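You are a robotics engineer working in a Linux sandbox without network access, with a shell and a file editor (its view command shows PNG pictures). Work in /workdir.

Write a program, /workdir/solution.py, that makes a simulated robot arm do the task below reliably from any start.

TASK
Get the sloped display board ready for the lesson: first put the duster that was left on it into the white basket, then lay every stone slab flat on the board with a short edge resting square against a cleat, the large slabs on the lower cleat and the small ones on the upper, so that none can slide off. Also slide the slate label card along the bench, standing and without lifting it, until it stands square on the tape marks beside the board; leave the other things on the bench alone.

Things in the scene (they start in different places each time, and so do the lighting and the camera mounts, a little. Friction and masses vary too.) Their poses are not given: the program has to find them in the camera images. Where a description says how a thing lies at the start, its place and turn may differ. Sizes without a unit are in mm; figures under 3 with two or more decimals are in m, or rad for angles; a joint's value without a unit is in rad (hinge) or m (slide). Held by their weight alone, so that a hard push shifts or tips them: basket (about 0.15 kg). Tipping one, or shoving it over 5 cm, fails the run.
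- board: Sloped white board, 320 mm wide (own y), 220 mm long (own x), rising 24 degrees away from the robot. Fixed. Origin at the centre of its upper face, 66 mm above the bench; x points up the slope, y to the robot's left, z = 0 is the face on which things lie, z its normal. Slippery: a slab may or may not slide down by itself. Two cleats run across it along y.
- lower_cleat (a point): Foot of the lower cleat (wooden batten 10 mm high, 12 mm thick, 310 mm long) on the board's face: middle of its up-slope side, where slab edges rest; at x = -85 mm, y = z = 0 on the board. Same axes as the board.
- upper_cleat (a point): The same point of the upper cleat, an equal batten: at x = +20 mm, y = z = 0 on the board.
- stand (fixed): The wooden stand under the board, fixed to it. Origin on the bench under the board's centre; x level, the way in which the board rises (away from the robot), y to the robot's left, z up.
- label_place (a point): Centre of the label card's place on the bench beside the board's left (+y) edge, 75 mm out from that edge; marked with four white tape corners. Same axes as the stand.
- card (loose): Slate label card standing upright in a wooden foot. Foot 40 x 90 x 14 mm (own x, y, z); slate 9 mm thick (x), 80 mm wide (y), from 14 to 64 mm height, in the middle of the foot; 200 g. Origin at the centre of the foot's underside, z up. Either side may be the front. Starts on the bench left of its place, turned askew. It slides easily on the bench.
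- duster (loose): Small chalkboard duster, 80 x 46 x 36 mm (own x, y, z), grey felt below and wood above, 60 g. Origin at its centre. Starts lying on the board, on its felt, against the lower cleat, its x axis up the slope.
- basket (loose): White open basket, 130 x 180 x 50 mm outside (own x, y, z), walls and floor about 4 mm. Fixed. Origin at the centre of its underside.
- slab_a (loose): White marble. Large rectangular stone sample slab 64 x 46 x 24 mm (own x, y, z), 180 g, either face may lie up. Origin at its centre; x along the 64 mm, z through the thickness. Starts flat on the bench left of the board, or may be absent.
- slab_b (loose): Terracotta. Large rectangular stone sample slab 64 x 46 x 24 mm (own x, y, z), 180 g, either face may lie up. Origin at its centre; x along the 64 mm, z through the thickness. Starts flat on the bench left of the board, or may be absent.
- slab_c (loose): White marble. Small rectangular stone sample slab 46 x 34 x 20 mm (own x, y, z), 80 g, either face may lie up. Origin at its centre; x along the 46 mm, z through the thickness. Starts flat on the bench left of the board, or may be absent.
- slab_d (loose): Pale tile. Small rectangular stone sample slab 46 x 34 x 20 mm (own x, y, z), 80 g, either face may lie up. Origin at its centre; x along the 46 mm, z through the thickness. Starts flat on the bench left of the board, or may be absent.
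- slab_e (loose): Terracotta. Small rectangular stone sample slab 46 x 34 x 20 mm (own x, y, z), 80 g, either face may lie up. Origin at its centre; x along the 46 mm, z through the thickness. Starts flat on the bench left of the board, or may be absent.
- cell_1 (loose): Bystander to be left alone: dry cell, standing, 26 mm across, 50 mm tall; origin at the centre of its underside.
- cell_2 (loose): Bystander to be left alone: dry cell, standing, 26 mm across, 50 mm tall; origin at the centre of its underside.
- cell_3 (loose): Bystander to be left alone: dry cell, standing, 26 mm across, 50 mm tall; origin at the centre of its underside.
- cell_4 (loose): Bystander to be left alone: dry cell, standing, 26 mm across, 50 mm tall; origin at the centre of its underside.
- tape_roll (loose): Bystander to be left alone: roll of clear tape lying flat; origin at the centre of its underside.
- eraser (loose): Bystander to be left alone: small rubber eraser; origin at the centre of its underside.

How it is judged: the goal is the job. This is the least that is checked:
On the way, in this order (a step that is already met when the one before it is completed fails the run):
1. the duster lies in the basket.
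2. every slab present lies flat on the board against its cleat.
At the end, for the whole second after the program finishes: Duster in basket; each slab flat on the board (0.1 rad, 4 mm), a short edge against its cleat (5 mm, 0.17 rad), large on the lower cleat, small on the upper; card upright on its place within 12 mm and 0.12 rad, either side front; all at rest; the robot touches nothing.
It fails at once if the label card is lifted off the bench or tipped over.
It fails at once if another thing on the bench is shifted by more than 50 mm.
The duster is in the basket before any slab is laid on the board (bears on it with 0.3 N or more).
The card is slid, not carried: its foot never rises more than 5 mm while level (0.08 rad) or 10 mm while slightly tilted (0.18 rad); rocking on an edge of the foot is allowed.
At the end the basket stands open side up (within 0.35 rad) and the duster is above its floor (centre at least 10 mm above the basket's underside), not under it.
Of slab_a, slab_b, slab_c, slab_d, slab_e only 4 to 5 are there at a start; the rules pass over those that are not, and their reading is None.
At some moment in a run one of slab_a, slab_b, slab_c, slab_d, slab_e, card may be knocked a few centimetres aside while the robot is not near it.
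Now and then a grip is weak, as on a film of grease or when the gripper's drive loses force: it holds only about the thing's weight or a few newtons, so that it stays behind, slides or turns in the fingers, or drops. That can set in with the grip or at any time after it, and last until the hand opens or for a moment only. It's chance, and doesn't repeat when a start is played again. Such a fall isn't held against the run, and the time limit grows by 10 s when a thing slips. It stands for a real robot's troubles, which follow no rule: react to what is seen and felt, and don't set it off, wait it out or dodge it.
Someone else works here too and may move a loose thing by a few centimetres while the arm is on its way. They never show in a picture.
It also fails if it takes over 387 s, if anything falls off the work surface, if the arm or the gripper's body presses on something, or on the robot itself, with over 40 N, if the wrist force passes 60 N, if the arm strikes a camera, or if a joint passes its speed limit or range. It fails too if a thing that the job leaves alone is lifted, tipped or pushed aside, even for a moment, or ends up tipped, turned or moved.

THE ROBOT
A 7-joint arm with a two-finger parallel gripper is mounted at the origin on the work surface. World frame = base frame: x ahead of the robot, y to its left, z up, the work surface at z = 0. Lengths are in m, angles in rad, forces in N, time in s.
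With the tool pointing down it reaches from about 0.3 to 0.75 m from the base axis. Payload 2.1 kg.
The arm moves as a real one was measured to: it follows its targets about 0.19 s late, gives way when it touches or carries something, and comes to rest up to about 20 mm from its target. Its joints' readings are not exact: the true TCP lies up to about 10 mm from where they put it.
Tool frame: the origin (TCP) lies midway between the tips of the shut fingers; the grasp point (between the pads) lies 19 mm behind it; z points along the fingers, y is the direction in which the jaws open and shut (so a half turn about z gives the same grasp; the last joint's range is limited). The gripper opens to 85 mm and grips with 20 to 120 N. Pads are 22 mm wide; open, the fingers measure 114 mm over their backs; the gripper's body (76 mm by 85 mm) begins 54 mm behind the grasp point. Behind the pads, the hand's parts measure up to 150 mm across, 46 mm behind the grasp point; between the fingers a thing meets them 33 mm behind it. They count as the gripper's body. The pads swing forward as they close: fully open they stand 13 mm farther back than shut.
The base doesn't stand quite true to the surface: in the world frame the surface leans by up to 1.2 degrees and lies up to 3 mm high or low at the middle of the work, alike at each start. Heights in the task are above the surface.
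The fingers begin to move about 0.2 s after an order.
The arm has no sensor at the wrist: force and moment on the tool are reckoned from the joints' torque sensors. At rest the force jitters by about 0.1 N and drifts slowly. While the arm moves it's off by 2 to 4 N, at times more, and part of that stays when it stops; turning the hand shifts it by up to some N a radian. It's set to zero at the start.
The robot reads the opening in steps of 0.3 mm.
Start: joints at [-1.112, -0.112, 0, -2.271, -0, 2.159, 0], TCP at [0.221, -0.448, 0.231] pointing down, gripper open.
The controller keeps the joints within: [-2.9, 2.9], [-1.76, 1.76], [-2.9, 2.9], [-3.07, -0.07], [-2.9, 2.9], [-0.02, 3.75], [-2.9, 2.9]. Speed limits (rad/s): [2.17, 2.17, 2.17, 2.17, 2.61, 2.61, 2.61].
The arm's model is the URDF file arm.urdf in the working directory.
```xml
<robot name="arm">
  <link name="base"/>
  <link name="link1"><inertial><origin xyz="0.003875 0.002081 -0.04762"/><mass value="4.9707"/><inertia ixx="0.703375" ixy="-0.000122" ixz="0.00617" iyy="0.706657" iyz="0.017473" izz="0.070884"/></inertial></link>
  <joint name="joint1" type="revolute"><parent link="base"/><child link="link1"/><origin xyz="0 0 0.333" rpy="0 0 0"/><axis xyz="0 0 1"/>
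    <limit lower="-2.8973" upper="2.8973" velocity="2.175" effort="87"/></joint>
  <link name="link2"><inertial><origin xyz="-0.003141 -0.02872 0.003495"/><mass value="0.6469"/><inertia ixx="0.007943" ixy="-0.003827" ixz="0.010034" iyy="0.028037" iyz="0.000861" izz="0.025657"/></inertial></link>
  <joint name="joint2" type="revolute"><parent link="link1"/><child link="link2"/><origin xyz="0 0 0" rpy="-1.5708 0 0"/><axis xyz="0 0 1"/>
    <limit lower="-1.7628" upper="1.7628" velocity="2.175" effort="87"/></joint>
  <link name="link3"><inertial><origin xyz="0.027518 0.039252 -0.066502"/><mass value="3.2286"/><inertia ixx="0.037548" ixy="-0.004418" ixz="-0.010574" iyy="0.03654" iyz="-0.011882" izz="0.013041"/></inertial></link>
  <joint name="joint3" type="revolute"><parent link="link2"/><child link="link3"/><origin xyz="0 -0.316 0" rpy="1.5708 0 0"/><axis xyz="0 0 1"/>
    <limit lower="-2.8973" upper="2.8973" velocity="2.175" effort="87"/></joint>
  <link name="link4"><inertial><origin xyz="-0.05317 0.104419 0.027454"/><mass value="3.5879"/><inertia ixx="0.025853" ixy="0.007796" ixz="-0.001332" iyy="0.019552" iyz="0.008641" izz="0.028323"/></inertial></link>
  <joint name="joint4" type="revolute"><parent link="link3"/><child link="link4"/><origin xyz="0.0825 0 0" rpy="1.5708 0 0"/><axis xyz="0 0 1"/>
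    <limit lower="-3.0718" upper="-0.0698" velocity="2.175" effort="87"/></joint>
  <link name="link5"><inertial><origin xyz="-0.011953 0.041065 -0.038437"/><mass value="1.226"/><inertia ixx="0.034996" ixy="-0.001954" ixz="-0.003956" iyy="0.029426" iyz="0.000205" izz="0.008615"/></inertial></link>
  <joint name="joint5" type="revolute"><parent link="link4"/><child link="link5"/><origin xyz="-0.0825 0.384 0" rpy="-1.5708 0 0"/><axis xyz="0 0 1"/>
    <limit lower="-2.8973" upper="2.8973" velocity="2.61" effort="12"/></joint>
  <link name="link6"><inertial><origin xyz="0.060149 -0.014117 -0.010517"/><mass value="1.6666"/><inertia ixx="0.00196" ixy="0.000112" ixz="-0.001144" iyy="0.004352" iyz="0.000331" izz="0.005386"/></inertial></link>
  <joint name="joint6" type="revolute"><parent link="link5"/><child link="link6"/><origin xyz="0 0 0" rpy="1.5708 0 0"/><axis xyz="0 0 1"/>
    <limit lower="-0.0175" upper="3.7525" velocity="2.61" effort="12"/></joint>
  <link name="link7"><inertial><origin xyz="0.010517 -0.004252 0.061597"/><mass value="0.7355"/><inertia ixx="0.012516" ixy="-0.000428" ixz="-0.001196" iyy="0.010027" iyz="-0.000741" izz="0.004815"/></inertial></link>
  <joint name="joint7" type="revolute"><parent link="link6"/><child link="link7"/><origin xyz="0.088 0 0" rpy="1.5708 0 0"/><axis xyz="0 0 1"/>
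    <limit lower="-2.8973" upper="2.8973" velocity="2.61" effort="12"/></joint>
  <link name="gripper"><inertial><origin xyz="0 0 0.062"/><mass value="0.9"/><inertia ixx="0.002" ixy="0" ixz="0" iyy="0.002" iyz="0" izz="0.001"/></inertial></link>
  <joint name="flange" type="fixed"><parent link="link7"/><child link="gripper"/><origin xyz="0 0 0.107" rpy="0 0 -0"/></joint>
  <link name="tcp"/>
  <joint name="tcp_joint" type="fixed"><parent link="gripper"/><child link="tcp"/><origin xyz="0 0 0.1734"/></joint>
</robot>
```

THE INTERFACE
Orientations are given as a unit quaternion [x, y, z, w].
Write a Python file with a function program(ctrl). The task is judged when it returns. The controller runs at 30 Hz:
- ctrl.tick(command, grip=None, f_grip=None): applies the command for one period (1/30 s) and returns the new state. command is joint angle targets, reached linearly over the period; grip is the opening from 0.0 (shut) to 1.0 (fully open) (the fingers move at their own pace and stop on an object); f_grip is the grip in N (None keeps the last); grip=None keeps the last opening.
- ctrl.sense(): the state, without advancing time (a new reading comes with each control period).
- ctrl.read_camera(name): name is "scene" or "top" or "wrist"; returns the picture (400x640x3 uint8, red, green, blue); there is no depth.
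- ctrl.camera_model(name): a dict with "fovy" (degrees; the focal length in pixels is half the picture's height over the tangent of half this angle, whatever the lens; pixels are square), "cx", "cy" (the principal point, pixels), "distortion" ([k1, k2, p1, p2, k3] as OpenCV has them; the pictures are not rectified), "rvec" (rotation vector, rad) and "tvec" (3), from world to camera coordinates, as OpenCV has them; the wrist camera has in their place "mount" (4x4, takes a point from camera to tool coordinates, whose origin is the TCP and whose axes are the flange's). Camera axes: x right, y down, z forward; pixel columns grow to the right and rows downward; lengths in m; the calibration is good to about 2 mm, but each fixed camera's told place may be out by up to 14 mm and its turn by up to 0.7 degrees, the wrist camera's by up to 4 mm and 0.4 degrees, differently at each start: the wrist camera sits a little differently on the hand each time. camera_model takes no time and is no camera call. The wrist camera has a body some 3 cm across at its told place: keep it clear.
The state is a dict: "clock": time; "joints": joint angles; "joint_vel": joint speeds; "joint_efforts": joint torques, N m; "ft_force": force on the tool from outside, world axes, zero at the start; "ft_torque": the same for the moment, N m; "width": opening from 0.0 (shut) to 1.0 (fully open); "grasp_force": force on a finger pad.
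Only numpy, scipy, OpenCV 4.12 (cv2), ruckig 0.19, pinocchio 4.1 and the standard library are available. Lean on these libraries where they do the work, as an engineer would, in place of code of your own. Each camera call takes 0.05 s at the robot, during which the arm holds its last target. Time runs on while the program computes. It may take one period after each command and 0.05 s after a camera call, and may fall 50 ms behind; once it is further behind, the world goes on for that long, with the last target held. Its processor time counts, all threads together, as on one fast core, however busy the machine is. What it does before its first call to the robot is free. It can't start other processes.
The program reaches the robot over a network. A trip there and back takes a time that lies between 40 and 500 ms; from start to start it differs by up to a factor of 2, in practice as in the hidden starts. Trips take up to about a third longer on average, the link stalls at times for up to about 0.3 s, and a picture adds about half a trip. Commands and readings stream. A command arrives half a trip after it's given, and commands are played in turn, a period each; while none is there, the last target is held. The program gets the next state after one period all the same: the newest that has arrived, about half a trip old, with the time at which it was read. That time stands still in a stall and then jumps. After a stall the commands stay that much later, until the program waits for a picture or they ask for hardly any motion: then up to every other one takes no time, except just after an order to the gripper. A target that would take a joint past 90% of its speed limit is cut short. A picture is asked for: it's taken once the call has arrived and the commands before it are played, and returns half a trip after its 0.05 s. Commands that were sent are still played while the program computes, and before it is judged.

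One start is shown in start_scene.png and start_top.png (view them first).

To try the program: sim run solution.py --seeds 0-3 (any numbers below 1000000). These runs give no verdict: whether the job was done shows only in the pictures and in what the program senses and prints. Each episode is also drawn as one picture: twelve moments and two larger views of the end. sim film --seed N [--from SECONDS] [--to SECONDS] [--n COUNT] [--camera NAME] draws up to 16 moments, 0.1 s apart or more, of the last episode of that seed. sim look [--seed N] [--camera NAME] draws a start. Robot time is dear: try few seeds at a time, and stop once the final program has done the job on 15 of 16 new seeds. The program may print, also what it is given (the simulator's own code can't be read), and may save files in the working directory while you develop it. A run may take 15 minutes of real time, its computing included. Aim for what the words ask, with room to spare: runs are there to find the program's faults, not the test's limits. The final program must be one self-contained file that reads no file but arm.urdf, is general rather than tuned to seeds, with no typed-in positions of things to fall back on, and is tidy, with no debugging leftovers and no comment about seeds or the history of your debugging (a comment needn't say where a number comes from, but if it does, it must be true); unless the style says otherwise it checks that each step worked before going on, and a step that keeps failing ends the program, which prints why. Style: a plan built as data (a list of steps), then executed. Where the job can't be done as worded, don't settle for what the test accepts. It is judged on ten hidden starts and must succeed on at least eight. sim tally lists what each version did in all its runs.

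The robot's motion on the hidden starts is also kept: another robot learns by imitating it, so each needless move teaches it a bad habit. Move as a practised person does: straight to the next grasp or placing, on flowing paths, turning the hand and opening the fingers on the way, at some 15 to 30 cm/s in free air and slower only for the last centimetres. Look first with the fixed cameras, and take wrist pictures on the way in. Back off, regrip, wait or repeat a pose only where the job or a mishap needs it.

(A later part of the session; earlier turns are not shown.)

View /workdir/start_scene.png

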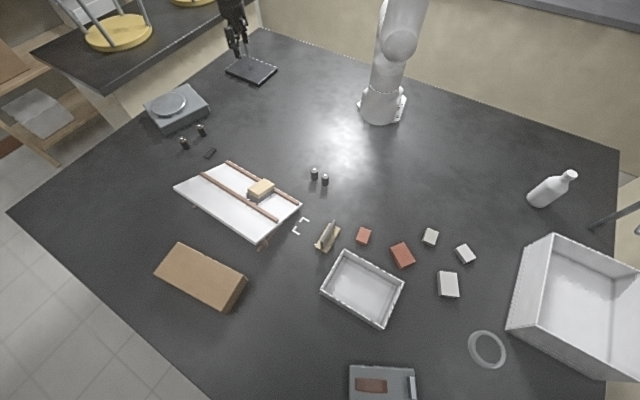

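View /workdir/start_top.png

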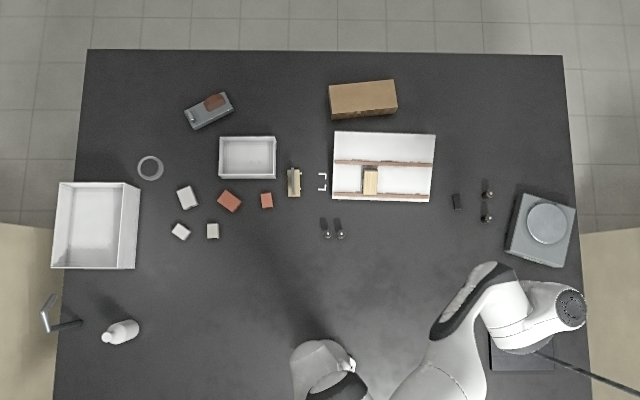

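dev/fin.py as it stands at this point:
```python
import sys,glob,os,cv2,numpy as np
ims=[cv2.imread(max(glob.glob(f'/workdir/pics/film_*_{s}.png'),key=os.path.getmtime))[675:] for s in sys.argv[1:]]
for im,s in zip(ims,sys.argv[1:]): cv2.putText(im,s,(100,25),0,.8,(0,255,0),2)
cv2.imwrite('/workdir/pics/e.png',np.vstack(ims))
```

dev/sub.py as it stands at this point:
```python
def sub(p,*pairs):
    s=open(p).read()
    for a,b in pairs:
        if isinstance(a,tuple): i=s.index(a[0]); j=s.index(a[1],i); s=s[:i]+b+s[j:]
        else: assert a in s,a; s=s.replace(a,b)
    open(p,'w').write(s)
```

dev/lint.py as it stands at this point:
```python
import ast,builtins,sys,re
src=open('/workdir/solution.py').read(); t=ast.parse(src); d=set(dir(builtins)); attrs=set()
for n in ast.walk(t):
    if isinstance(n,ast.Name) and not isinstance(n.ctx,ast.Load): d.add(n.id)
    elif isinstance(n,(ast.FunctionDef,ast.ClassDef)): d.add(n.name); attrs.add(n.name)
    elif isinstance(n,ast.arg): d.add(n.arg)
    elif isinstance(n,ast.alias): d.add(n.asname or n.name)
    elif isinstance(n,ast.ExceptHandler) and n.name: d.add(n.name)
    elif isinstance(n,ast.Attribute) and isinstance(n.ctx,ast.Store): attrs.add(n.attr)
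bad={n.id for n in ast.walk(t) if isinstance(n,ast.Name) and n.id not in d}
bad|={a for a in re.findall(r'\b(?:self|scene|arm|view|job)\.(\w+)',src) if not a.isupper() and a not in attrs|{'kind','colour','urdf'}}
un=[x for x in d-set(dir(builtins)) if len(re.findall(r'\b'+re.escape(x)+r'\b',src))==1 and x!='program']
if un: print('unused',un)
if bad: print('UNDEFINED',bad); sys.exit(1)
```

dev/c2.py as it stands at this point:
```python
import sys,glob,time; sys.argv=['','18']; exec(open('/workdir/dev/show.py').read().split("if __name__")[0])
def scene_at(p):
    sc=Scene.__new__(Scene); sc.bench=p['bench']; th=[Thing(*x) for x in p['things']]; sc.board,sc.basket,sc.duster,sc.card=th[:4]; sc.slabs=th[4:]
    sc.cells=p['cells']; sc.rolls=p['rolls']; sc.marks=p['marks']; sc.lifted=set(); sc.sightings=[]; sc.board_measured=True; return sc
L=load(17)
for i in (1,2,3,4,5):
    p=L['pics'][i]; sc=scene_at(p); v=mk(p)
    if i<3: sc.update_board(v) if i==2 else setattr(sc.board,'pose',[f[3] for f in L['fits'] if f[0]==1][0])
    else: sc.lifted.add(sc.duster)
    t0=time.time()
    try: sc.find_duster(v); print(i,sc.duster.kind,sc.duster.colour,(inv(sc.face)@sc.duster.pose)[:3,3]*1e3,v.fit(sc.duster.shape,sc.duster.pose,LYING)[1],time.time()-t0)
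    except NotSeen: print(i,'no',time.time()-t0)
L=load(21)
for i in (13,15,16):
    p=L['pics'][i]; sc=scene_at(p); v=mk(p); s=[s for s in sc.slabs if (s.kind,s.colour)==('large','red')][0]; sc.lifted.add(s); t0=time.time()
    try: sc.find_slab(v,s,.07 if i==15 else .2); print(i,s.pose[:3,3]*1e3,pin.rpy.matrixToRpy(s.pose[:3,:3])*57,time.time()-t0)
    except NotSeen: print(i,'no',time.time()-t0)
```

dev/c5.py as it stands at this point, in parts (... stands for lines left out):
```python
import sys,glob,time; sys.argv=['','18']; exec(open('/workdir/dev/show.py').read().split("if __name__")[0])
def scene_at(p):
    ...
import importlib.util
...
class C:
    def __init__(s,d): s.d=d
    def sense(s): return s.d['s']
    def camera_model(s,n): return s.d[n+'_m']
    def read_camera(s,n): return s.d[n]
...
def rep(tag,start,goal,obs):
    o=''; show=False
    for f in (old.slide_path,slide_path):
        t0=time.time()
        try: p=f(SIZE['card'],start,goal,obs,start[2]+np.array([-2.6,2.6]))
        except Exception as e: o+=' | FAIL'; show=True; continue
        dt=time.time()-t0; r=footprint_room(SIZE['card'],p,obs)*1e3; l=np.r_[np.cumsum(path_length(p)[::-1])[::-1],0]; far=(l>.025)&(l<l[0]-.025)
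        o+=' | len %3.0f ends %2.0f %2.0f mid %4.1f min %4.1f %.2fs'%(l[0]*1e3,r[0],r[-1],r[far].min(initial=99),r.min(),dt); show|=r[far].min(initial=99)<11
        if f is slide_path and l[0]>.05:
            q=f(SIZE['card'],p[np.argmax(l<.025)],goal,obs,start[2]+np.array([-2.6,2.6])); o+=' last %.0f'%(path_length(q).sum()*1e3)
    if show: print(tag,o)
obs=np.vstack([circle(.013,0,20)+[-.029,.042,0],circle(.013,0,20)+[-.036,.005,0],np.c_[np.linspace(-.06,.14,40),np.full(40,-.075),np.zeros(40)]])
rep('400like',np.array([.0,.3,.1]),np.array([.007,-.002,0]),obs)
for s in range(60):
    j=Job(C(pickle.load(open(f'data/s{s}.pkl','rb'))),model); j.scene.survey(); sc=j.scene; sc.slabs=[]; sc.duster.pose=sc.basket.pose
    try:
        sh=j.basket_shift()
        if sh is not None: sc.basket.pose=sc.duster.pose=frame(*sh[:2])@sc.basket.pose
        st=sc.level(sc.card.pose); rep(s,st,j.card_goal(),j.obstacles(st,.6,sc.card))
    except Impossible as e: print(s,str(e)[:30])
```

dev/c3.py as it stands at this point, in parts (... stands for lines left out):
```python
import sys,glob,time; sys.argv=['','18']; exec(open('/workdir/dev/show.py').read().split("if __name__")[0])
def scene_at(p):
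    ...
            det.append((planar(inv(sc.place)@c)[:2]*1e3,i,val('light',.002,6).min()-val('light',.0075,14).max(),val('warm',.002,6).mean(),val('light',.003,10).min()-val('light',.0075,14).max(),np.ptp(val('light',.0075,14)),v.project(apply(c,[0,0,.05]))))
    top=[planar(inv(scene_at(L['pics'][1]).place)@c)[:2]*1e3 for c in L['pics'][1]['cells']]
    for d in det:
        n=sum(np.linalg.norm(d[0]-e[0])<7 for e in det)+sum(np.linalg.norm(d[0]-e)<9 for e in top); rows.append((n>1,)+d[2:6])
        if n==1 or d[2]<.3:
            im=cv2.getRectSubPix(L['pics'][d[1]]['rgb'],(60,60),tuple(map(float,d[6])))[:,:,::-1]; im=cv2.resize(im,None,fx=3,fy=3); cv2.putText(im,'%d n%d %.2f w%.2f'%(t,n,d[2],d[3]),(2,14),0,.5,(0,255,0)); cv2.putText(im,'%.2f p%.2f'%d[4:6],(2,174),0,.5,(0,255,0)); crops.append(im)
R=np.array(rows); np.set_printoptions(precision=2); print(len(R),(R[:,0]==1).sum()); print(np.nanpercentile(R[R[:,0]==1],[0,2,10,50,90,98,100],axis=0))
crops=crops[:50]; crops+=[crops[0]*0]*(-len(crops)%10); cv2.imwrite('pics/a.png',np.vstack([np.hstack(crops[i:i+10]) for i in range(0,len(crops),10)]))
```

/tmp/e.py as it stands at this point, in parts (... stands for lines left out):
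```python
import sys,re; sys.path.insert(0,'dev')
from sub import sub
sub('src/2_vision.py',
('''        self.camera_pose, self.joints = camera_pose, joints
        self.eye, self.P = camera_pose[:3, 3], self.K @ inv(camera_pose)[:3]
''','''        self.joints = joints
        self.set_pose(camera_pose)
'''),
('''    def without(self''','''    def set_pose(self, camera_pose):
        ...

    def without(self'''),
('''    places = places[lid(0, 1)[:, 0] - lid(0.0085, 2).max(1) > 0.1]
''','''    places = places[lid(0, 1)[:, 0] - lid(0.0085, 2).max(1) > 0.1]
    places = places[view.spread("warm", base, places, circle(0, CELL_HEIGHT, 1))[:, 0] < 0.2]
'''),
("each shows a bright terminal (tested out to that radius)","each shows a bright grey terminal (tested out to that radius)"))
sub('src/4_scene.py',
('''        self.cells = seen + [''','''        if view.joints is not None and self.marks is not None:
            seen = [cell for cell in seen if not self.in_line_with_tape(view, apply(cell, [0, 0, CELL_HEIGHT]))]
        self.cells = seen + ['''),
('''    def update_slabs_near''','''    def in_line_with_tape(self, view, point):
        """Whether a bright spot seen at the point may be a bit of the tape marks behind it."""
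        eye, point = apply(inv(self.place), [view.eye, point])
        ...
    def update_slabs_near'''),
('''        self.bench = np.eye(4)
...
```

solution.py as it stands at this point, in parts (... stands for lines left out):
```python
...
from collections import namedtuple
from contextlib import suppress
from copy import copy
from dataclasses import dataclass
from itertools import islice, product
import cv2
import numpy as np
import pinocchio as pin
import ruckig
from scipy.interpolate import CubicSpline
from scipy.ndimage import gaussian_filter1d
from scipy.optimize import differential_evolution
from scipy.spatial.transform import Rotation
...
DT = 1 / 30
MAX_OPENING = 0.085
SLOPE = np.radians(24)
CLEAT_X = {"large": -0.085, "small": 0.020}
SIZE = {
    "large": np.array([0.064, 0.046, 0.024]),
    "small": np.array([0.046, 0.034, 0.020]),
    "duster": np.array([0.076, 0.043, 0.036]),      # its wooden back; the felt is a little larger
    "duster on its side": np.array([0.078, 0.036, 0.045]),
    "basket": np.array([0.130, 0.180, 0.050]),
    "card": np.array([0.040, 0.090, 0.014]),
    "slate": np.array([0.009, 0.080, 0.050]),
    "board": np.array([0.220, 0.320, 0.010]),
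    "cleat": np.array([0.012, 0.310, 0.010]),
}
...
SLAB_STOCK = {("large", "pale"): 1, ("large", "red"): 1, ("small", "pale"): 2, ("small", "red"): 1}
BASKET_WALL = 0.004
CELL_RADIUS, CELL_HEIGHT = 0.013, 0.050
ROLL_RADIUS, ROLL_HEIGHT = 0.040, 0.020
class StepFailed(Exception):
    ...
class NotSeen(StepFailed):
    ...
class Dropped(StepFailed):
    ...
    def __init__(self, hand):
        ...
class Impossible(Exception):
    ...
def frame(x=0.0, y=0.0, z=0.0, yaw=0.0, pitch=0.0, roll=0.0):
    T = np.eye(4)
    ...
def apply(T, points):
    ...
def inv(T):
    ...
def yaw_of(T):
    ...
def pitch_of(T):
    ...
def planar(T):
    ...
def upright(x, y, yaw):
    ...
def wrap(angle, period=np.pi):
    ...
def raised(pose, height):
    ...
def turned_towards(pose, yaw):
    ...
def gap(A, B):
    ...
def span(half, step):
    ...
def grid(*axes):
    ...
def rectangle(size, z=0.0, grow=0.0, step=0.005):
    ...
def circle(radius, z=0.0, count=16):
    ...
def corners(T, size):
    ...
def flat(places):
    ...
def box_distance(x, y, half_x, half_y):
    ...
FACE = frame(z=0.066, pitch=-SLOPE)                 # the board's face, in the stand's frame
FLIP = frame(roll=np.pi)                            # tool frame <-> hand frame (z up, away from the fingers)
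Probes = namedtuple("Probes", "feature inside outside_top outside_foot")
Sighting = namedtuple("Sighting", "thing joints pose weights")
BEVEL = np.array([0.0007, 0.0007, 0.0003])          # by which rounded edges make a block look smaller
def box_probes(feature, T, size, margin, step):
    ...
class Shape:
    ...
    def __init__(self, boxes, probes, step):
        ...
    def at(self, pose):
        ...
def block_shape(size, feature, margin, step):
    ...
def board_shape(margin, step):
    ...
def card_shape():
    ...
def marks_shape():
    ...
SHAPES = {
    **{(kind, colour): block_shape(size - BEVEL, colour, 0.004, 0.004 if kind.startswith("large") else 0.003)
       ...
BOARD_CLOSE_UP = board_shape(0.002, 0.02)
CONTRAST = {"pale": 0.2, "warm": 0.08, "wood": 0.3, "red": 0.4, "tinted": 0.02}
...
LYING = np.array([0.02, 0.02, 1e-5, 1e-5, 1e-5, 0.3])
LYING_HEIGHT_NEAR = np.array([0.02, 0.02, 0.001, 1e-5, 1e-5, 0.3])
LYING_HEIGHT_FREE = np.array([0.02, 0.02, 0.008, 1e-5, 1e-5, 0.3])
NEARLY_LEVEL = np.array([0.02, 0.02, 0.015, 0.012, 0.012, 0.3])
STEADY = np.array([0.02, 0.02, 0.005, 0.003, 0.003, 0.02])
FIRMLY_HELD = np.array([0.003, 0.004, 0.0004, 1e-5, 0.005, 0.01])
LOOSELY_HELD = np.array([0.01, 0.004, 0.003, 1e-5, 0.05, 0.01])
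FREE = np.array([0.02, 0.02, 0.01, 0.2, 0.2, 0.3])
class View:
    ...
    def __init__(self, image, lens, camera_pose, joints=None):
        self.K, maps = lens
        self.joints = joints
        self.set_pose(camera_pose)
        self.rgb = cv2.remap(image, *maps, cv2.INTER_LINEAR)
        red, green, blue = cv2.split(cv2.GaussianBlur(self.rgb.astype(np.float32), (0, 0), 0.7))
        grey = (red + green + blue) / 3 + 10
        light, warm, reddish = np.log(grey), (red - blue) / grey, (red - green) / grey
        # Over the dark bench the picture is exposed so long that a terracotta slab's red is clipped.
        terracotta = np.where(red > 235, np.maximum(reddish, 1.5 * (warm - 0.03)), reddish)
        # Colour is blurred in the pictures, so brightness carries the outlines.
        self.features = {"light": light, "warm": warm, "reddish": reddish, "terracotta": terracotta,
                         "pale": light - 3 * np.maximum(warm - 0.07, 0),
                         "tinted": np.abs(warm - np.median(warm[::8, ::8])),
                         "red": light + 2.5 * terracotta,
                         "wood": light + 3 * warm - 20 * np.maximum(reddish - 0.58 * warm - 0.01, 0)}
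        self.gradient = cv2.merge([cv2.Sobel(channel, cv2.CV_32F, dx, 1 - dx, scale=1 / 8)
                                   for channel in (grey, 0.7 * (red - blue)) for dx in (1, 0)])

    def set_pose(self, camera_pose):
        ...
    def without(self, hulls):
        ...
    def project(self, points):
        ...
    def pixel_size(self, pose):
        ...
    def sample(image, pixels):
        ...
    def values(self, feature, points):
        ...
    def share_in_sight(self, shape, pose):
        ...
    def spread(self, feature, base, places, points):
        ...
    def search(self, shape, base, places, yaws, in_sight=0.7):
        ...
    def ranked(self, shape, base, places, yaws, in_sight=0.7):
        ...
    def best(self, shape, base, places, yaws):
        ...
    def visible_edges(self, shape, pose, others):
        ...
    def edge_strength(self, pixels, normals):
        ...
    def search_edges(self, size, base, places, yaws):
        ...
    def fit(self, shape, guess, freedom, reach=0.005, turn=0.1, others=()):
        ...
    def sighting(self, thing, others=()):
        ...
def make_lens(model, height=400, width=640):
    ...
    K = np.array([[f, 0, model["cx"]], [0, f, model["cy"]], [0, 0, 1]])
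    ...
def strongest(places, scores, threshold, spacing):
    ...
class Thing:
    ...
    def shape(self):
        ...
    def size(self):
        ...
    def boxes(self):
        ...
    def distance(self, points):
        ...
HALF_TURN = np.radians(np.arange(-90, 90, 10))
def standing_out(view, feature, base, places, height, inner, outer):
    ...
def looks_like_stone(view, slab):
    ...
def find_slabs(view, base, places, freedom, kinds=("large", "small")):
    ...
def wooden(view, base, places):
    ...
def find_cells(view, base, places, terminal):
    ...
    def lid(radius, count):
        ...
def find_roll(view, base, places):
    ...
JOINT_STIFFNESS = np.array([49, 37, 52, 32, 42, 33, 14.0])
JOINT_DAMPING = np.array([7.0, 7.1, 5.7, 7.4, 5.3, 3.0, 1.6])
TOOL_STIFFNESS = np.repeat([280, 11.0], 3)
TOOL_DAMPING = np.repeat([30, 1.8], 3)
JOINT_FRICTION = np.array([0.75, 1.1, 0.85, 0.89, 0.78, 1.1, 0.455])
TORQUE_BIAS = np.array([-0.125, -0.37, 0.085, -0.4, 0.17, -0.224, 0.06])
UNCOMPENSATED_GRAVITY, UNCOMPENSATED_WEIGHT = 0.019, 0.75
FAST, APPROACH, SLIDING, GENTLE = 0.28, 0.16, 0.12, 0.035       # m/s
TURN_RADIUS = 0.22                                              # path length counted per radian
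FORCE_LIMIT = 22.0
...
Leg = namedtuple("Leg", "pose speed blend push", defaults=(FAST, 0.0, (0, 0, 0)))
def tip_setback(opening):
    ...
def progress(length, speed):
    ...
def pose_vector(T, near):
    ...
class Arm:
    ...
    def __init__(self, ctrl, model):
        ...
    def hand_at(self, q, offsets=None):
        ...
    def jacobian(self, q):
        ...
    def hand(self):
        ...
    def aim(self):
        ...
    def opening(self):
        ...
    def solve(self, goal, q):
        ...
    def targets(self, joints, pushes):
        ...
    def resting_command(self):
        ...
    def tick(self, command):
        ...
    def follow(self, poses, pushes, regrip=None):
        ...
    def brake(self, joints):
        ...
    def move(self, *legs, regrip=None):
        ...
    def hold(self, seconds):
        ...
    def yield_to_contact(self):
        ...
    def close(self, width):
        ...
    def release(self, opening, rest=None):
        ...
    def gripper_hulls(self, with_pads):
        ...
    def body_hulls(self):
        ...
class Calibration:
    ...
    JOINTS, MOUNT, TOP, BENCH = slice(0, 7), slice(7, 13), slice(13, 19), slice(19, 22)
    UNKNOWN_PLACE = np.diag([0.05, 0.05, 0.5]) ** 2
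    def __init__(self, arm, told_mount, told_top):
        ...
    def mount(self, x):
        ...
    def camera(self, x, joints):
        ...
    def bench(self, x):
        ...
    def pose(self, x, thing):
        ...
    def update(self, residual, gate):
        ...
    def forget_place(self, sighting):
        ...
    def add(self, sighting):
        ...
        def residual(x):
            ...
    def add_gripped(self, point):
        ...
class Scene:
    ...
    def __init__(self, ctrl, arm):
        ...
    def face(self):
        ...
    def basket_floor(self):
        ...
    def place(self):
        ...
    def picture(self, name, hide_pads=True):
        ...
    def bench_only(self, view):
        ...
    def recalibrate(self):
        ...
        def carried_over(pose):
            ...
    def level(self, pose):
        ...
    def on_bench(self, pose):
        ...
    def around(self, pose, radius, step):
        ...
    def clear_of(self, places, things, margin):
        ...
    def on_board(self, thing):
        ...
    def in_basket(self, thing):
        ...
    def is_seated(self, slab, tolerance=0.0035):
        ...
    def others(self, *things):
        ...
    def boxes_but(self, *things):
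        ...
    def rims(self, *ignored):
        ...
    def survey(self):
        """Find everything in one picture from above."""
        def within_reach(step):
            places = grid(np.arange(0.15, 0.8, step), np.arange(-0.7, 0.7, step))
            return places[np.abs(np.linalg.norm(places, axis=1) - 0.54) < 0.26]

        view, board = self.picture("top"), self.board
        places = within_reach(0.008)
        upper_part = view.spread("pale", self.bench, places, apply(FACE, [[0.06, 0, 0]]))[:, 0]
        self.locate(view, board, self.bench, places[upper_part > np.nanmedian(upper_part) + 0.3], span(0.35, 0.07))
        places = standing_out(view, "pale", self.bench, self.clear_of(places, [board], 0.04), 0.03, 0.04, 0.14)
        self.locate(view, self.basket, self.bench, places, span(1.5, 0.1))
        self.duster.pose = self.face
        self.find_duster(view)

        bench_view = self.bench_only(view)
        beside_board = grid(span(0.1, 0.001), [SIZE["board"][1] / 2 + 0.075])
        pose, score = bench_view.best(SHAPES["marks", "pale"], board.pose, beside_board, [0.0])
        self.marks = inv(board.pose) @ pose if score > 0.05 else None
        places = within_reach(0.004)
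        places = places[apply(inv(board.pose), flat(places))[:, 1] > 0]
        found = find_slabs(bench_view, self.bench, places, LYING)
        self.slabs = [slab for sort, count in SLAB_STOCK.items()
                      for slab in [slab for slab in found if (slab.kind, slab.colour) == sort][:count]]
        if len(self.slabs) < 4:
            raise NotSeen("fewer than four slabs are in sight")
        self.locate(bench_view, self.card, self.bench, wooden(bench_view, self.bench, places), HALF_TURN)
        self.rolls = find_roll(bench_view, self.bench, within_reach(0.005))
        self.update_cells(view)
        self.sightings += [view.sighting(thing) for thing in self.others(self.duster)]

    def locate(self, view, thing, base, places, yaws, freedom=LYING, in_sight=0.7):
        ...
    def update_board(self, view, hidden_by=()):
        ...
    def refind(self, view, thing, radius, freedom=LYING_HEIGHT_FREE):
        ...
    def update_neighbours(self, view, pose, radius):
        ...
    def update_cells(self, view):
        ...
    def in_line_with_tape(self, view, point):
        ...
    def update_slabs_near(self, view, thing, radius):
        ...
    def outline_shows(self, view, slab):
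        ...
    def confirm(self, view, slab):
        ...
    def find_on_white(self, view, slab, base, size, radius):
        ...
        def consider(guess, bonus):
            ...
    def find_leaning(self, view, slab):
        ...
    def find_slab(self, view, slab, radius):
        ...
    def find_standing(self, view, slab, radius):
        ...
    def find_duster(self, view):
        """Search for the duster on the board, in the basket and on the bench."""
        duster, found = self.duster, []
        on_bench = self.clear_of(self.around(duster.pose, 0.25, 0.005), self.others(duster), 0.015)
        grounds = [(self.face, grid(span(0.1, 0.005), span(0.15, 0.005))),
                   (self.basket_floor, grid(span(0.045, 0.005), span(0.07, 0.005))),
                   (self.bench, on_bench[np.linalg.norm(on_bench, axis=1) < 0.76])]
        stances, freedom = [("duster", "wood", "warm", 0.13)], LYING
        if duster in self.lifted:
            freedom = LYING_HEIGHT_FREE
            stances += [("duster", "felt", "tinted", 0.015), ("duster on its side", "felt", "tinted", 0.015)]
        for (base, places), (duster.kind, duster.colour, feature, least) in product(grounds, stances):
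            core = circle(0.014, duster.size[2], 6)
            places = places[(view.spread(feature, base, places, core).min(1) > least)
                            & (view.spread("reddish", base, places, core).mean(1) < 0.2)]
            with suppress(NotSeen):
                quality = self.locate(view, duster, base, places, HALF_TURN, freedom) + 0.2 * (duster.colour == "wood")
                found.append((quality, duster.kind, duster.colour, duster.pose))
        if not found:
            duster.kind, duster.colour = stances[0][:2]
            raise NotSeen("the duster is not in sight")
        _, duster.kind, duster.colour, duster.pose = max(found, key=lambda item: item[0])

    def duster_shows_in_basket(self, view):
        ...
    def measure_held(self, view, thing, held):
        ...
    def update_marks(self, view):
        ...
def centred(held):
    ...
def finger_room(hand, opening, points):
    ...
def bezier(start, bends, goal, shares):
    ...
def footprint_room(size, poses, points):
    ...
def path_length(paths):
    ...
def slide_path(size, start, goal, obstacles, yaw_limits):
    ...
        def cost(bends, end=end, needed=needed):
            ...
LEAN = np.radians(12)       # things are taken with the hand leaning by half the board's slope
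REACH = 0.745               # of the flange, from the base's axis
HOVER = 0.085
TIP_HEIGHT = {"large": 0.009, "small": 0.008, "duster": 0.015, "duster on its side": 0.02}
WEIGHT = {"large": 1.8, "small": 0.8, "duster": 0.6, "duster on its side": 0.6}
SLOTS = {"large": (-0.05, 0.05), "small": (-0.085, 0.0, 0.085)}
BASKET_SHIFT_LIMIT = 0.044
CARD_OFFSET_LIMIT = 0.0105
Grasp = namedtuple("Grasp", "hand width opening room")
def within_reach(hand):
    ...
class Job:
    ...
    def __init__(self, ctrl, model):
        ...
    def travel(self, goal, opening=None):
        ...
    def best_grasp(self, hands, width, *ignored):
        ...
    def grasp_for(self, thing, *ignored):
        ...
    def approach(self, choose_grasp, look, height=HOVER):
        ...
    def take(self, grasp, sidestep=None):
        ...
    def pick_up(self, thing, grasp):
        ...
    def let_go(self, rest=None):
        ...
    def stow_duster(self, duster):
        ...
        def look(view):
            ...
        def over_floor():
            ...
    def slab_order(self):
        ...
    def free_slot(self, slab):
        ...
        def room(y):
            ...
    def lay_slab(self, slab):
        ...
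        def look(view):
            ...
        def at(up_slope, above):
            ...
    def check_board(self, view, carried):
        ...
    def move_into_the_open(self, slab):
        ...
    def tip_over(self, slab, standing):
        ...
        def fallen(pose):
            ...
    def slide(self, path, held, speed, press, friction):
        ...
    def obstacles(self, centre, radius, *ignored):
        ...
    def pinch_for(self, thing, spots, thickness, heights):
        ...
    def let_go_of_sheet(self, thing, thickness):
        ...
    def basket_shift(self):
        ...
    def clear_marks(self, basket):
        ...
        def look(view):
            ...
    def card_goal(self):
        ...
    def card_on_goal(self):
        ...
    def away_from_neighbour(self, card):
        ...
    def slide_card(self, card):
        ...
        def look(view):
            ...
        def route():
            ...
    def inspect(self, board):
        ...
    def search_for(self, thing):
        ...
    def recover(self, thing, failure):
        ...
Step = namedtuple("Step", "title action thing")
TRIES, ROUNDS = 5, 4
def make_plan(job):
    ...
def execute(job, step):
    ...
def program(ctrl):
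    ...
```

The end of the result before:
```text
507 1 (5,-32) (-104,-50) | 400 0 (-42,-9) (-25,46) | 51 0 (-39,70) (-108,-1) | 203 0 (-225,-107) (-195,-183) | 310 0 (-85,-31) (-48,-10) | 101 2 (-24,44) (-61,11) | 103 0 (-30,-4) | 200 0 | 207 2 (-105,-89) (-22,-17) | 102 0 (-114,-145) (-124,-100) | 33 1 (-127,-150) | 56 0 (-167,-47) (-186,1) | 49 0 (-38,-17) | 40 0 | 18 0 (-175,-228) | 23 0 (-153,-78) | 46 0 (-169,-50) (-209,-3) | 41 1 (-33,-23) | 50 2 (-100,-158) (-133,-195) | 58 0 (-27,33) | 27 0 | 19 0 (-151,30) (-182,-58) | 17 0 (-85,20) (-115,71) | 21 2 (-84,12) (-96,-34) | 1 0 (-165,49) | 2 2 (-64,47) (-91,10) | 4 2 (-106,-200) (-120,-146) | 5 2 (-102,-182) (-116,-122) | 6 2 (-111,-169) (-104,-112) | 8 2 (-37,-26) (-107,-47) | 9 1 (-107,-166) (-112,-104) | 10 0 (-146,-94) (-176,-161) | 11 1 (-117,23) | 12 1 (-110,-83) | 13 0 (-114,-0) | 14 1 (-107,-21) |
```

```bash
cd /workdir; md5sum solution.py; sim run solution.py --seeds 600-603 2>&1 | sed 's/peaks (forces.*limit)//' | grep -v drawn; python3 dev/fin.py 600 601 602 603; sim tally | tail -1
```

View /workdir/pics/e.png

```text
2f4c221c287156dee5e4f71d1cd2d058  solution.py
seed 600: ran (75.18 s, 1.12 s of it while the program computed)
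  : {'wrist_N': 13.92, 'joint_speed': 0.56}; upsets: ['slab_c knocked at 25.0 s']
  printed:
    The board is ready.
seed 601: ran (77.2 s, 1.46 s of it while the program computed)
  : {'wrist_N': 12.77, 'joint_speed': 0.57}; upsets: ['slab_c knocked at 39.4 s']
  printed:
    The board is ready.
seed 602: ran (74.39 s, 1.71 s of it while the program computed)
  : {'wrist_N': 13.75, 'joint_speed': 0.54}
  printed:
    Trying to find the things: the duster is not in sight.
    Trying to find the things: the duster is not in sight.
    Trying to find the things: the duster is not in sight.
    The board is ready.
seed 603: ran (81.42 s, 1.06 s of it while the program computed)
  : {'wrist_N': 12.15, 'joint_speed': 0.57}
  printed:
    The board is ready.
4 run
version 60, solution.py as it stands: 4 runs, on seeds 600-603; peak wrist force 14 N, highest fall 3 mm, largest shift of a thing to be left alone 0 mm
```

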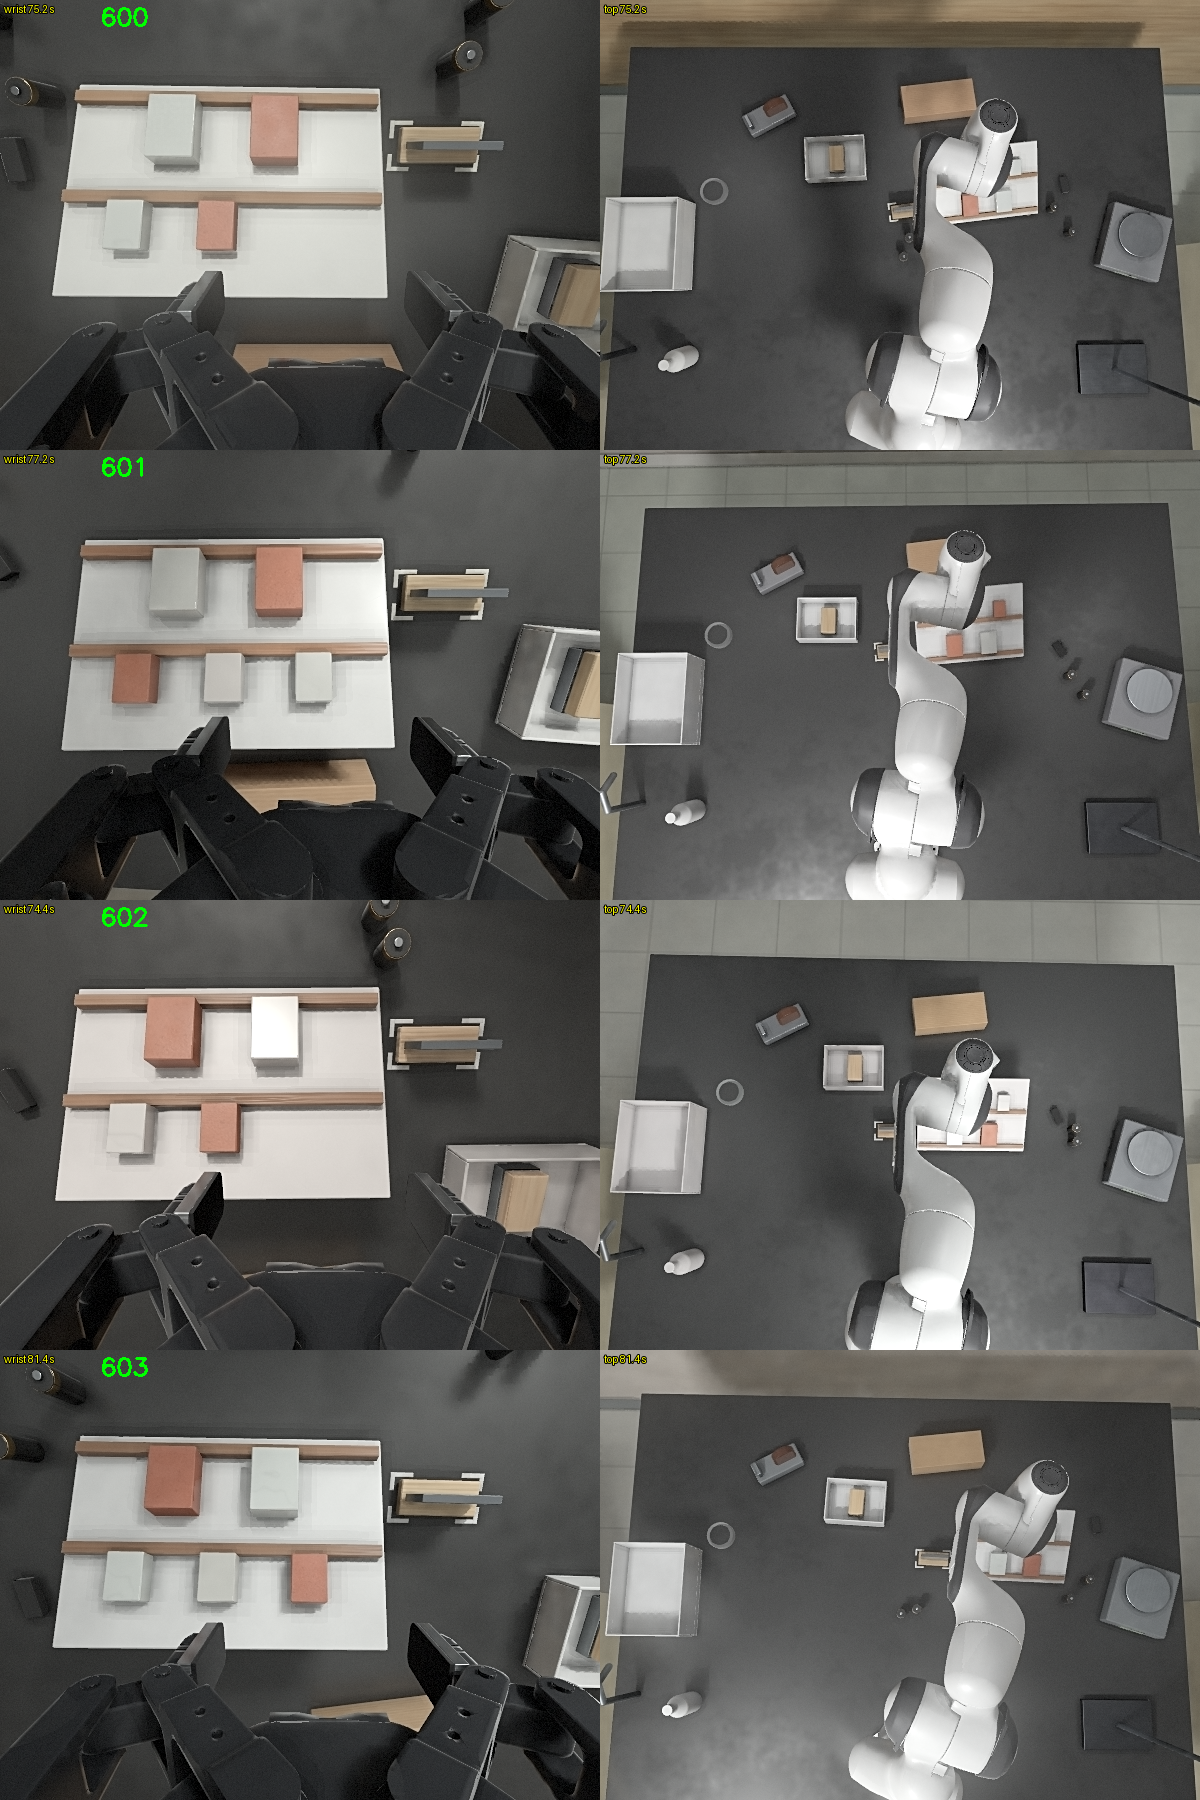

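```bash
cd /workdir; cat dev/grab.py; cat > dev/g2.py <<'E'
import pickle
def program(ctrl):
    d={'s':ctrl.sense(),'top_m':ctrl.camera_model('top'),'wrist_m':ctrl.camera_model('wrist')}
    d['tops']=[ctrl.read_camera('top') for _ in range(4)]; d['top']=d['tops'][0]; pickle.dump(d,open('/workdir/data/s602.pkl','wb'))
E
sim run dev/g2.py --seeds 602 | head -1; sed '/^def rep/,$d' dev/c5.py > dev/c8.py; cat >> dev/c8.py <<'E'
rows=[];ims=[]
for s in [602]*4+list(range(60)):
    d=pickle.load(open(f'data/s{s}.pkl','rb'))
    if s==602: d['top']=d['tops'][len(rows)]
    j=Job(C(d),model); sc=j.scene
    try: sc.survey(); ok=1
    except NotSeen: ok=0
    v=sc.picture('top'); pl=grid(span(.1,.005),span(.15,.005)); core=circle(.014,.036,6); w=v.spread('warm',sc.face,pl,core).min(1); r=v.spread('reddish',sc.face,pl,core).mean(1)
    keep=(w>.13)&(r<.2); c=[(round(float(sco),2),round(float(v.fit(sc.duster.shape,p,LYING,.007,.08)[1]),2)) for p,sco in v.ranked(sc.duster.shape,sc.face,pl[keep],HALF_TURN)]
    rows.append((s,ok,round(float(np.nanmax(w)),2),round(float(r[np.nanargmax(w)]),2),int(keep.sum()),c))
    if len(rows) in(1,5): q=v.project(sc.face[:3,3]); ims.append(cv2.resize(cv2.getRectSubPix(v.rgb,(140,110),tuple(map(float,q)))[:,:,::-1],None,fx=5,fy=5))
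for r in rows[:4]+sorted(rows[4:],key=lambda r:r[2])[:5]+sorted(rows[4:],key=lambda r:r[5][0][0])[:5]: print(r)
cv2.imwrite('pics/a.png',np.hstack(ims))
E
python3 dev/c8.py
```

View /workdir/pics/a.png

```text
import numpy as np, cv2, pickle, time, os
def program(ctrl):
    s=ctrl.sense()
    d={'s':s}
    for n in ('top','scene','wrist'):
        d[n]=ctrl.read_camera(n); d[n+'_m']=ctrl.camera_model(n)
        print(n, d[n+'_m'], ctrl.sense()['clock'])
    print(s, os.getcwd())
    k=int(d['top'].astype(int).sum()%100000)
    pickle.dump(d,open(f'/workdir/data/start_{int(time.time()*1000)%10**9}.pkl','wb'))
seed 602: ran (3.75 s)
(602, 0, 0.15, 0.09, 2, [(0.43, 0.34)])
(602, 0, 0.15, 0.09, 2, [(0.43, 0.57)])
(602, 1, 0.15, 0.09, 3, [(0.48, 0.61)])
(602, 1, 0.15, 0.09, 3, [(0.48, 0.63)])
(28, 1, 0.17, 0.06, 55, [(0.7, 0.94), (0.69, 0.79), (0.67, 0.76), (0.65, 0.94)])
(32, 1, 0.17, 0.07, 38, [(0.7, 0.94), (0.66, 0.6), (0.65, 0.94)])
(17, 1, 0.18, 0.09, 59, [(0.76, 0.87), (0.69, 0.92), (0.67, 0.66), (0.66, 0.87)])
(48, 1, 0.19, 0.08, 49, [(0.72, 0.63), (0.71, 0.91), (0.68, 0.66), (0.62, 0.91)])
(21, 1, 0.2, 0.1, 47, [(0.84, 0.81), (0.72, 0.81), (0.7, 0.81), (0.68, 0.74)])
(28, 1, 0.17, 0.06, 55, [(0.7, 0.94), (0.69, 0.79), (0.67, 0.76), (0.65, 0.94)])
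(32, 1, 0.17, 0.07, 38, [(0.7, 0.94), (0.66, 0.6), (0.65, 0.94)])
(18, 1, 0.21, 0.08, 64, [(0.72, 0.88), (0.7, 0.71), (0.63, 0.88), (0.61, 0.88)])
(48, 1, 0.19, 0.08, 49, [(0.72, 0.63), (0.71, 0.91), (0.68, 0.66), (0.62, 0.91)])
(37, 1, 0.21, 0.08, 59, [(0.75, 0.9), (0.73, 0.79), (0.69, 0.73), (0.65, 0.91)])
```

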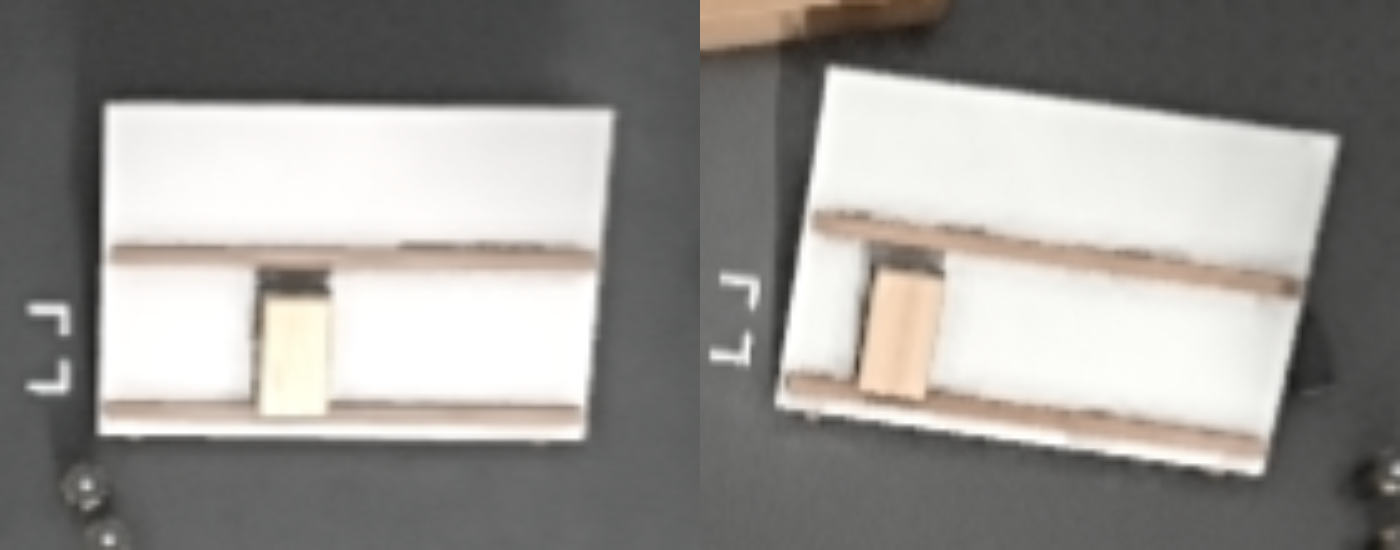

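```bash
cd /workdir; cat > /tmp/e.py <<'E'
import sys,re; sys.path.insert(0,'dev')
from sub import sub
sub('src/4_scene.py',
('''("duster", "wood", "warm", 0.13)]''','''("duster", "wood", "warm", 0.05)]'''),
('''        self.find_duster(view)

''','''        with suppress(NotSeen):                     # in glare it is left to the wrist camera, from over the board
            self.find_duster(view)

'''))
E
python3 /tmp/e.py; cat src/[1-5]_*.py > solution.py; sed '/^def rep/,$d' dev/c5.py > dev/c9.py; cat >> dev/c9.py <<'E'
for s in [602]+list(range(60)):
    d0=pickle.load(open(f'data/s{s}.pkl','rb')); out=''
    for name,gain in (('1',1),('dark',.75),('bright',1.15),('v.bright',1.3),('warm',np.array([1.04,1,.95])),('cool',np.array([.96,1,1.05]))):
        d=dict(d0,top=np.clip(d0['top']*gain,0,255).astype(np.uint8)); sc=Job(C(d),model).scene
        try: sc.survey()
        except NotSeen as e: out+=f' [{name}: {e}]'; continue
        if name=='1': ref=sc
        bad=[k for k in('board','basket','duster','card') if gap(getattr(sc,k).pose,getattr(ref,k).pose)>.012]
        if len(sc.slabs)!=len(ref.slabs) or any(min(gap(a.pose,b.pose) for b in ref.slabs if (a.kind,a.colour)==(b.kind,b.colour) or b is ref.slabs[0])>.01 for a in sc.slabs): bad.append('slabs%d/%d'%(len(sc.slabs),len(ref.slabs)))
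        if sc.marks is None or abs(sc.marks[0,3]+.04)>.008: bad.append('marks')
        if abs((inv(sc.face)@sc.duster.pose)[0,3]+.045)>.015: bad.append('dusterx')
        if bad: out+=f' [{name}: {bad}]'
    if out or s==602: print(s,out)
E
python3 dev/c9.py
```

```text
602  [1: ['dusterx']] [dark: ['dusterx']] [bright: ['duster', 'dusterx']] [v.bright: ['duster', 'dusterx']] [warm: ['dusterx']] [cool: ['duster', 'slabs5/4', 'dusterx']]
0  [v.bright: ['duster', 'dusterx']] [warm: fewer than four slabs are in sight]
1  [warm: ['slabs4/5']]
2  [v.bright: ['duster', 'dusterx']] [warm: fewer than four slabs are in sight]
3  [bright: ['duster', 'dusterx']] [v.bright: ['duster', 'dusterx']] [warm: ['slabs4/5']]
4  [warm: fewer than four slabs are in sight]
6  [v.bright: ['duster', 'dusterx']] [cool: the card is not in sight]
7  [v.bright: ['duster', 'dusterx']]
8  [bright: ['duster', 'dusterx']] [v.bright: ['duster', 'dusterx']] [warm: fewer than four slabs are in sight] [cool: ['card', 'slabs5/4']]
9  [bright: ['duster', 'dusterx']] [v.bright: ['duster', 'dusterx']] [warm: fewer than four slabs are in sight]
10  [warm: fewer than four slabs are in sight]
11  [warm: fewer than four slabs are in sight]
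14  [warm: fewer than four slabs are in sight]
15  [warm: ['slabs4/5']]
16  [bright: fewer than four slabs are in sight]
17  [v.bright: ['duster', 'dusterx']] [warm: ['slabs4/5']]
18  [warm: ['slabs4/5']] [cool: ['card']]
19  [warm: fewer than four slabs are in sight] [cool: ['slabs5/4']]
21  [warm: fewer than four slabs are in sight]
22  [warm: ['slabs4/5']]
23  [v.bright: ['duster']]
24  [v.bright: ['duster', 'dusterx']] [warm: fewer than four slabs are in sight]
25  [bright: ['slabs4/5']]
27  [warm: ['slabs4/5']]
28  [bright: ['duster', 'dusterx']] [v.bright: ['duster', 'dusterx']] [warm: ['duster', 'slabs4/5', 'dusterx']]
30  [warm: fewer than four slabs are in sight]
31  [warm: fewer than four slabs are in sight]
32  [v.bright: ['duster', 'dusterx']] [warm: fewer than four slabs are in sight]
33  [v.bright: ['duster', 'dusterx']] [warm: ['slabs4/5']]
34  [v.bright: ['duster', 'dusterx']] [warm: fewer than four slabs are in sight] [cool: ['slabs5/4']]
35  [warm: fewer than four slabs are in sight]
37  [v.bright: ['duster', 'dusterx']] [warm: ['slabs4/5']]
38  [v.bright: ['duster', 'dusterx']] [warm: ['slabs4/5']]
39  [bright: ['slabs4/5']] [warm: fewer than four slabs are in sight]
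40  [warm: ['slabs4/5']]
41  [warm: ['slabs4/5']]
43  [warm: fewer than four slabs are in sight]
45  [v.bright: ['duster', 'dusterx']] [warm: fewer than four slabs are in sight]
47  [v.bright: ['duster', 'dusterx']] [warm: fewer than four slabs are in sight]
48  [v.bright: ['duster', 'dusterx']] [warm: fewer than four slabs are in sight]
49  [v.bright: ['duster', 'dusterx']] [warm: fewer than four slabs are in sight]
50  [v.bright: ['duster', 'dusterx']]
51  [v.bright: ['duster', 'dusterx']]
52  [bright: ['duster', 'dusterx']] [v.bright: ['duster', 'slabs4/4', 'dusterx']] [warm: fewer than four slabs are in sight]
53  [warm: fewer than four slabs are in sight]
54  [warm: fewer than four slabs are in sight]
56  [warm: fewer than four slabs are in sight]
57  [cool: ['slabs5/4']]
58  [warm: ['slabs4/5']]
59  [warm: fewer than four slabs are in sight]
```

```bash
cd /workdir; sed '/^def rep/,$d' dev/c5.py > dev/c8.py; cat >> dev/c8.py <<'E'
np.set_printoptions(precision=3); A=[];Pp=[];Rr=[]
for s in [602]+list(range(60)):
    d=pickle.load(open(f'data/s{s}.pkl','rb')); sc=Job(C(d),model).scene; sc.survey(); v=sc.picture('top')
    A.append([np.nanmedian(v.features['warm']),np.nanmedian(v.values('warm',apply(sc.face,grid([.06,.08],span(.1,.02),[0]))))])
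    for x in sc.slabs:
        f=apply(x.pose,grid(*(np.linspace(-h,h,7) for h in x.size[:2]/2-.007),x.size[2:]))
        if x.colour=='pale': Pp.append(np.percentile(v.values('warm',f),70))
        else: Rr.append([np.median(v.values('terracotta',f)),np.median(v.sample(v.rgb.astype(np.float32),v.project(f))[:,0])])
    if s in(16,25,39):
        d2=dict(d,top=np.clip(d['top']*1.15,0,255).astype(np.uint8)); s2=Job(C(d2),model).scene
        try: s2.survey()
        except NotSeen: pass
        v2=s2.picture('top')
        for x in sc.slabs:
            if min(gap(x.pose,y.pose) for y in s2.slabs)>.01:
                po,score=v2.best(x.shape,sc.bench,sc.around(x.pose,.01,.004),HALF_TURN); print(s,x.kind,x.colour,score,v2.fit(x.shape,po,LYING)[1],v2.sample(v2.rgb.astype(np.float32),v2.project(apply(x.pose,[[0,0,.02]]))),[(y.kind,y.colour) for y in s2.slabs])
for n,a in(('cast bench/board',A),('pale warm',Pp),('red',Rr)): print(n,np.percentile(a,[0,5,50,95,100],axis=0).T)
E
python3 dev/c8.py
```

```text
16 small red 0.9552386601765951 1.0 [[237.527 171.809 146.871]] [('small', 'pale'), ('small', 'pale'), ('small', 'red')]
25 small red 0.9485998153686523 1.0 [[235.117 170.012 148.137]] [('large', 'pale'), ('small', 'pale'), ('small', 'pale'), ('small', 'red')]
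39 small red 0.9648950894673666 1.0 [[239.371 162.055 137.371]] [('large', 'pale'), ('small', 'pale'), ('small', 'pale'), ('small', 'red')]
cast bench/board [[-0.002 -0.001  0.011  0.024  0.028]
 [-0.007 -0.004  0.011  0.033  0.046]]
pale warm [-0.005  0.003  0.028  0.056  0.069]
red [[  0.296   0.309   0.343   0.375   0.667]
 [146.562 159.646 201.652 224.452 243.816]]
```

```bash
cd /workdir; cat > /tmp/e.py <<'E'
import sys,re; sys.path.insert(0,'dev')
from sub import sub
sub('src/2_vision.py',("np.maximum(reddish, 1.5 * (warm - 0.03))","np.maximum(reddish, np.minimum(1.5 * (warm - 0.03), 0.3))"))
sub('src/4_scene.py',
(('''        """Search for the duster on the board, in''','''        for (base, places), (duster.kind'''),
'''        """Search for the duster on the board; once it has been lifted, also in the basket and on the bench."""
        duster, found = self.duster, []
        grounds = [(self.face, grid(span(0.1, 0.005), span(0.15, 0.005)))]
        stances, freedom = [("duster", "wood", "warm", 0.05)], LYING
        if duster in self.lifted:
            on_bench = self.clear_of(self.around(duster.pose, 0.25, 0.005), self.others(duster), 0.015)
            grounds += [(self.basket_floor, grid(span(0.045, 0.005), span(0.07, 0.005))),
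                        (self.bench, on_bench[np.linalg.norm(on_bench, axis=1) < 0.76])]
            stances += [("duster", "felt", "tinted", 0.015), ("duster on its side", "felt", "tinted", 0.015)]
            freedom = LYING_HEIGHT_FREE
'''))
E
python3 /tmp/e.py; cat src/[1-5]_*.py > solution.py; python3 dev/lint.py; awk 'length>120{print FNR": "length}' solution.py
sed -i "s/('bright',1.15)/('b1',1.07),('b2',1.11),('bright',1.15),('b3',1.2)/; s/\[1.04,1,.95\]/[1.015,1,.985]/; s/\[.96,1,1.05\]/[.985,1,1.015]/" dev/c9.py; python3 dev/c9.py | sed "s/\[[a-z0-9.]*: \['duster[x']*\(, 'dusterx'\)\?\]\]/d/g" | grep '\['; python3 dev/c2.py
cat dev/c1.py - > dev/c3.py <<'E'
import collections; R=collections.Counter()
for t in [507,400,51,203,310,101,103,200,207,102,33,56,49,40,18,23,46,41,50,58,27,19,17,21]:
    L=load(t); p=L['pics'][1]
    for g in (1,1.15,1.3):
        sc=scene_at(p); sc.board.pose=[f[3] for f in L['fits'] if f[0]==1 and f[1][0]=='board'][-1]; v=mk(dict(p,rgb=np.clip(p['rgb']*g,0,255).astype(np.uint8)))
        try: sc.find_duster(v); R[g,abs((inv(sc.face)@sc.duster.pose)[0,3]+.0445)<.004]+=1
        except NotSeen: R[g,'no']+=1
print(R)
L=load(207); sc=scene_at(L['pics'][13]); print(sc.update_slabs_near(mk(L['pics'][13]),[s for s in sc.slabs if not sc.on_board(s)][0],.12).__len__())
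E
python3 dev/c3.py
cat > dev/blind.py <<'E'
_fd=Scene.find_duster
def _fd2(self,v):
    if v.joints is None and not self.lifted: raise NotSeen('x')
    return _fd(self,v)
Scene.find_duster=_fd2
_mp=make_plan
def make_plan(job): return [s for s in _mp(job) if 'duster' in s.title]
E
```

```text
1 duster wood [-45.3 -25.    0. ] 0.9565217391304348 0.01298975944519043
2 no 0.0014774799346923828
3 duster felt [ 37.6 253.7 -84. ] 1.0 0.09768462181091309
4 duster on its side felt [ 108.4  379.4 -125. ] 0.5681818181818182 0.1333634853363037
5 duster felt [ 125.   380.3 -120.1] 0.9428571428571428 0.0691385269165039
13 [ 331.9 -261.1   -0.7] [ 0.4 -0.2 39.8] 0.04463601112365723
15 no 0.10204935073852539
16 no 0.013941526412963867
Counter({(1, np.True_): 24, (1.15, np.True_): 24, (1.3, np.True_): 24})
0
```

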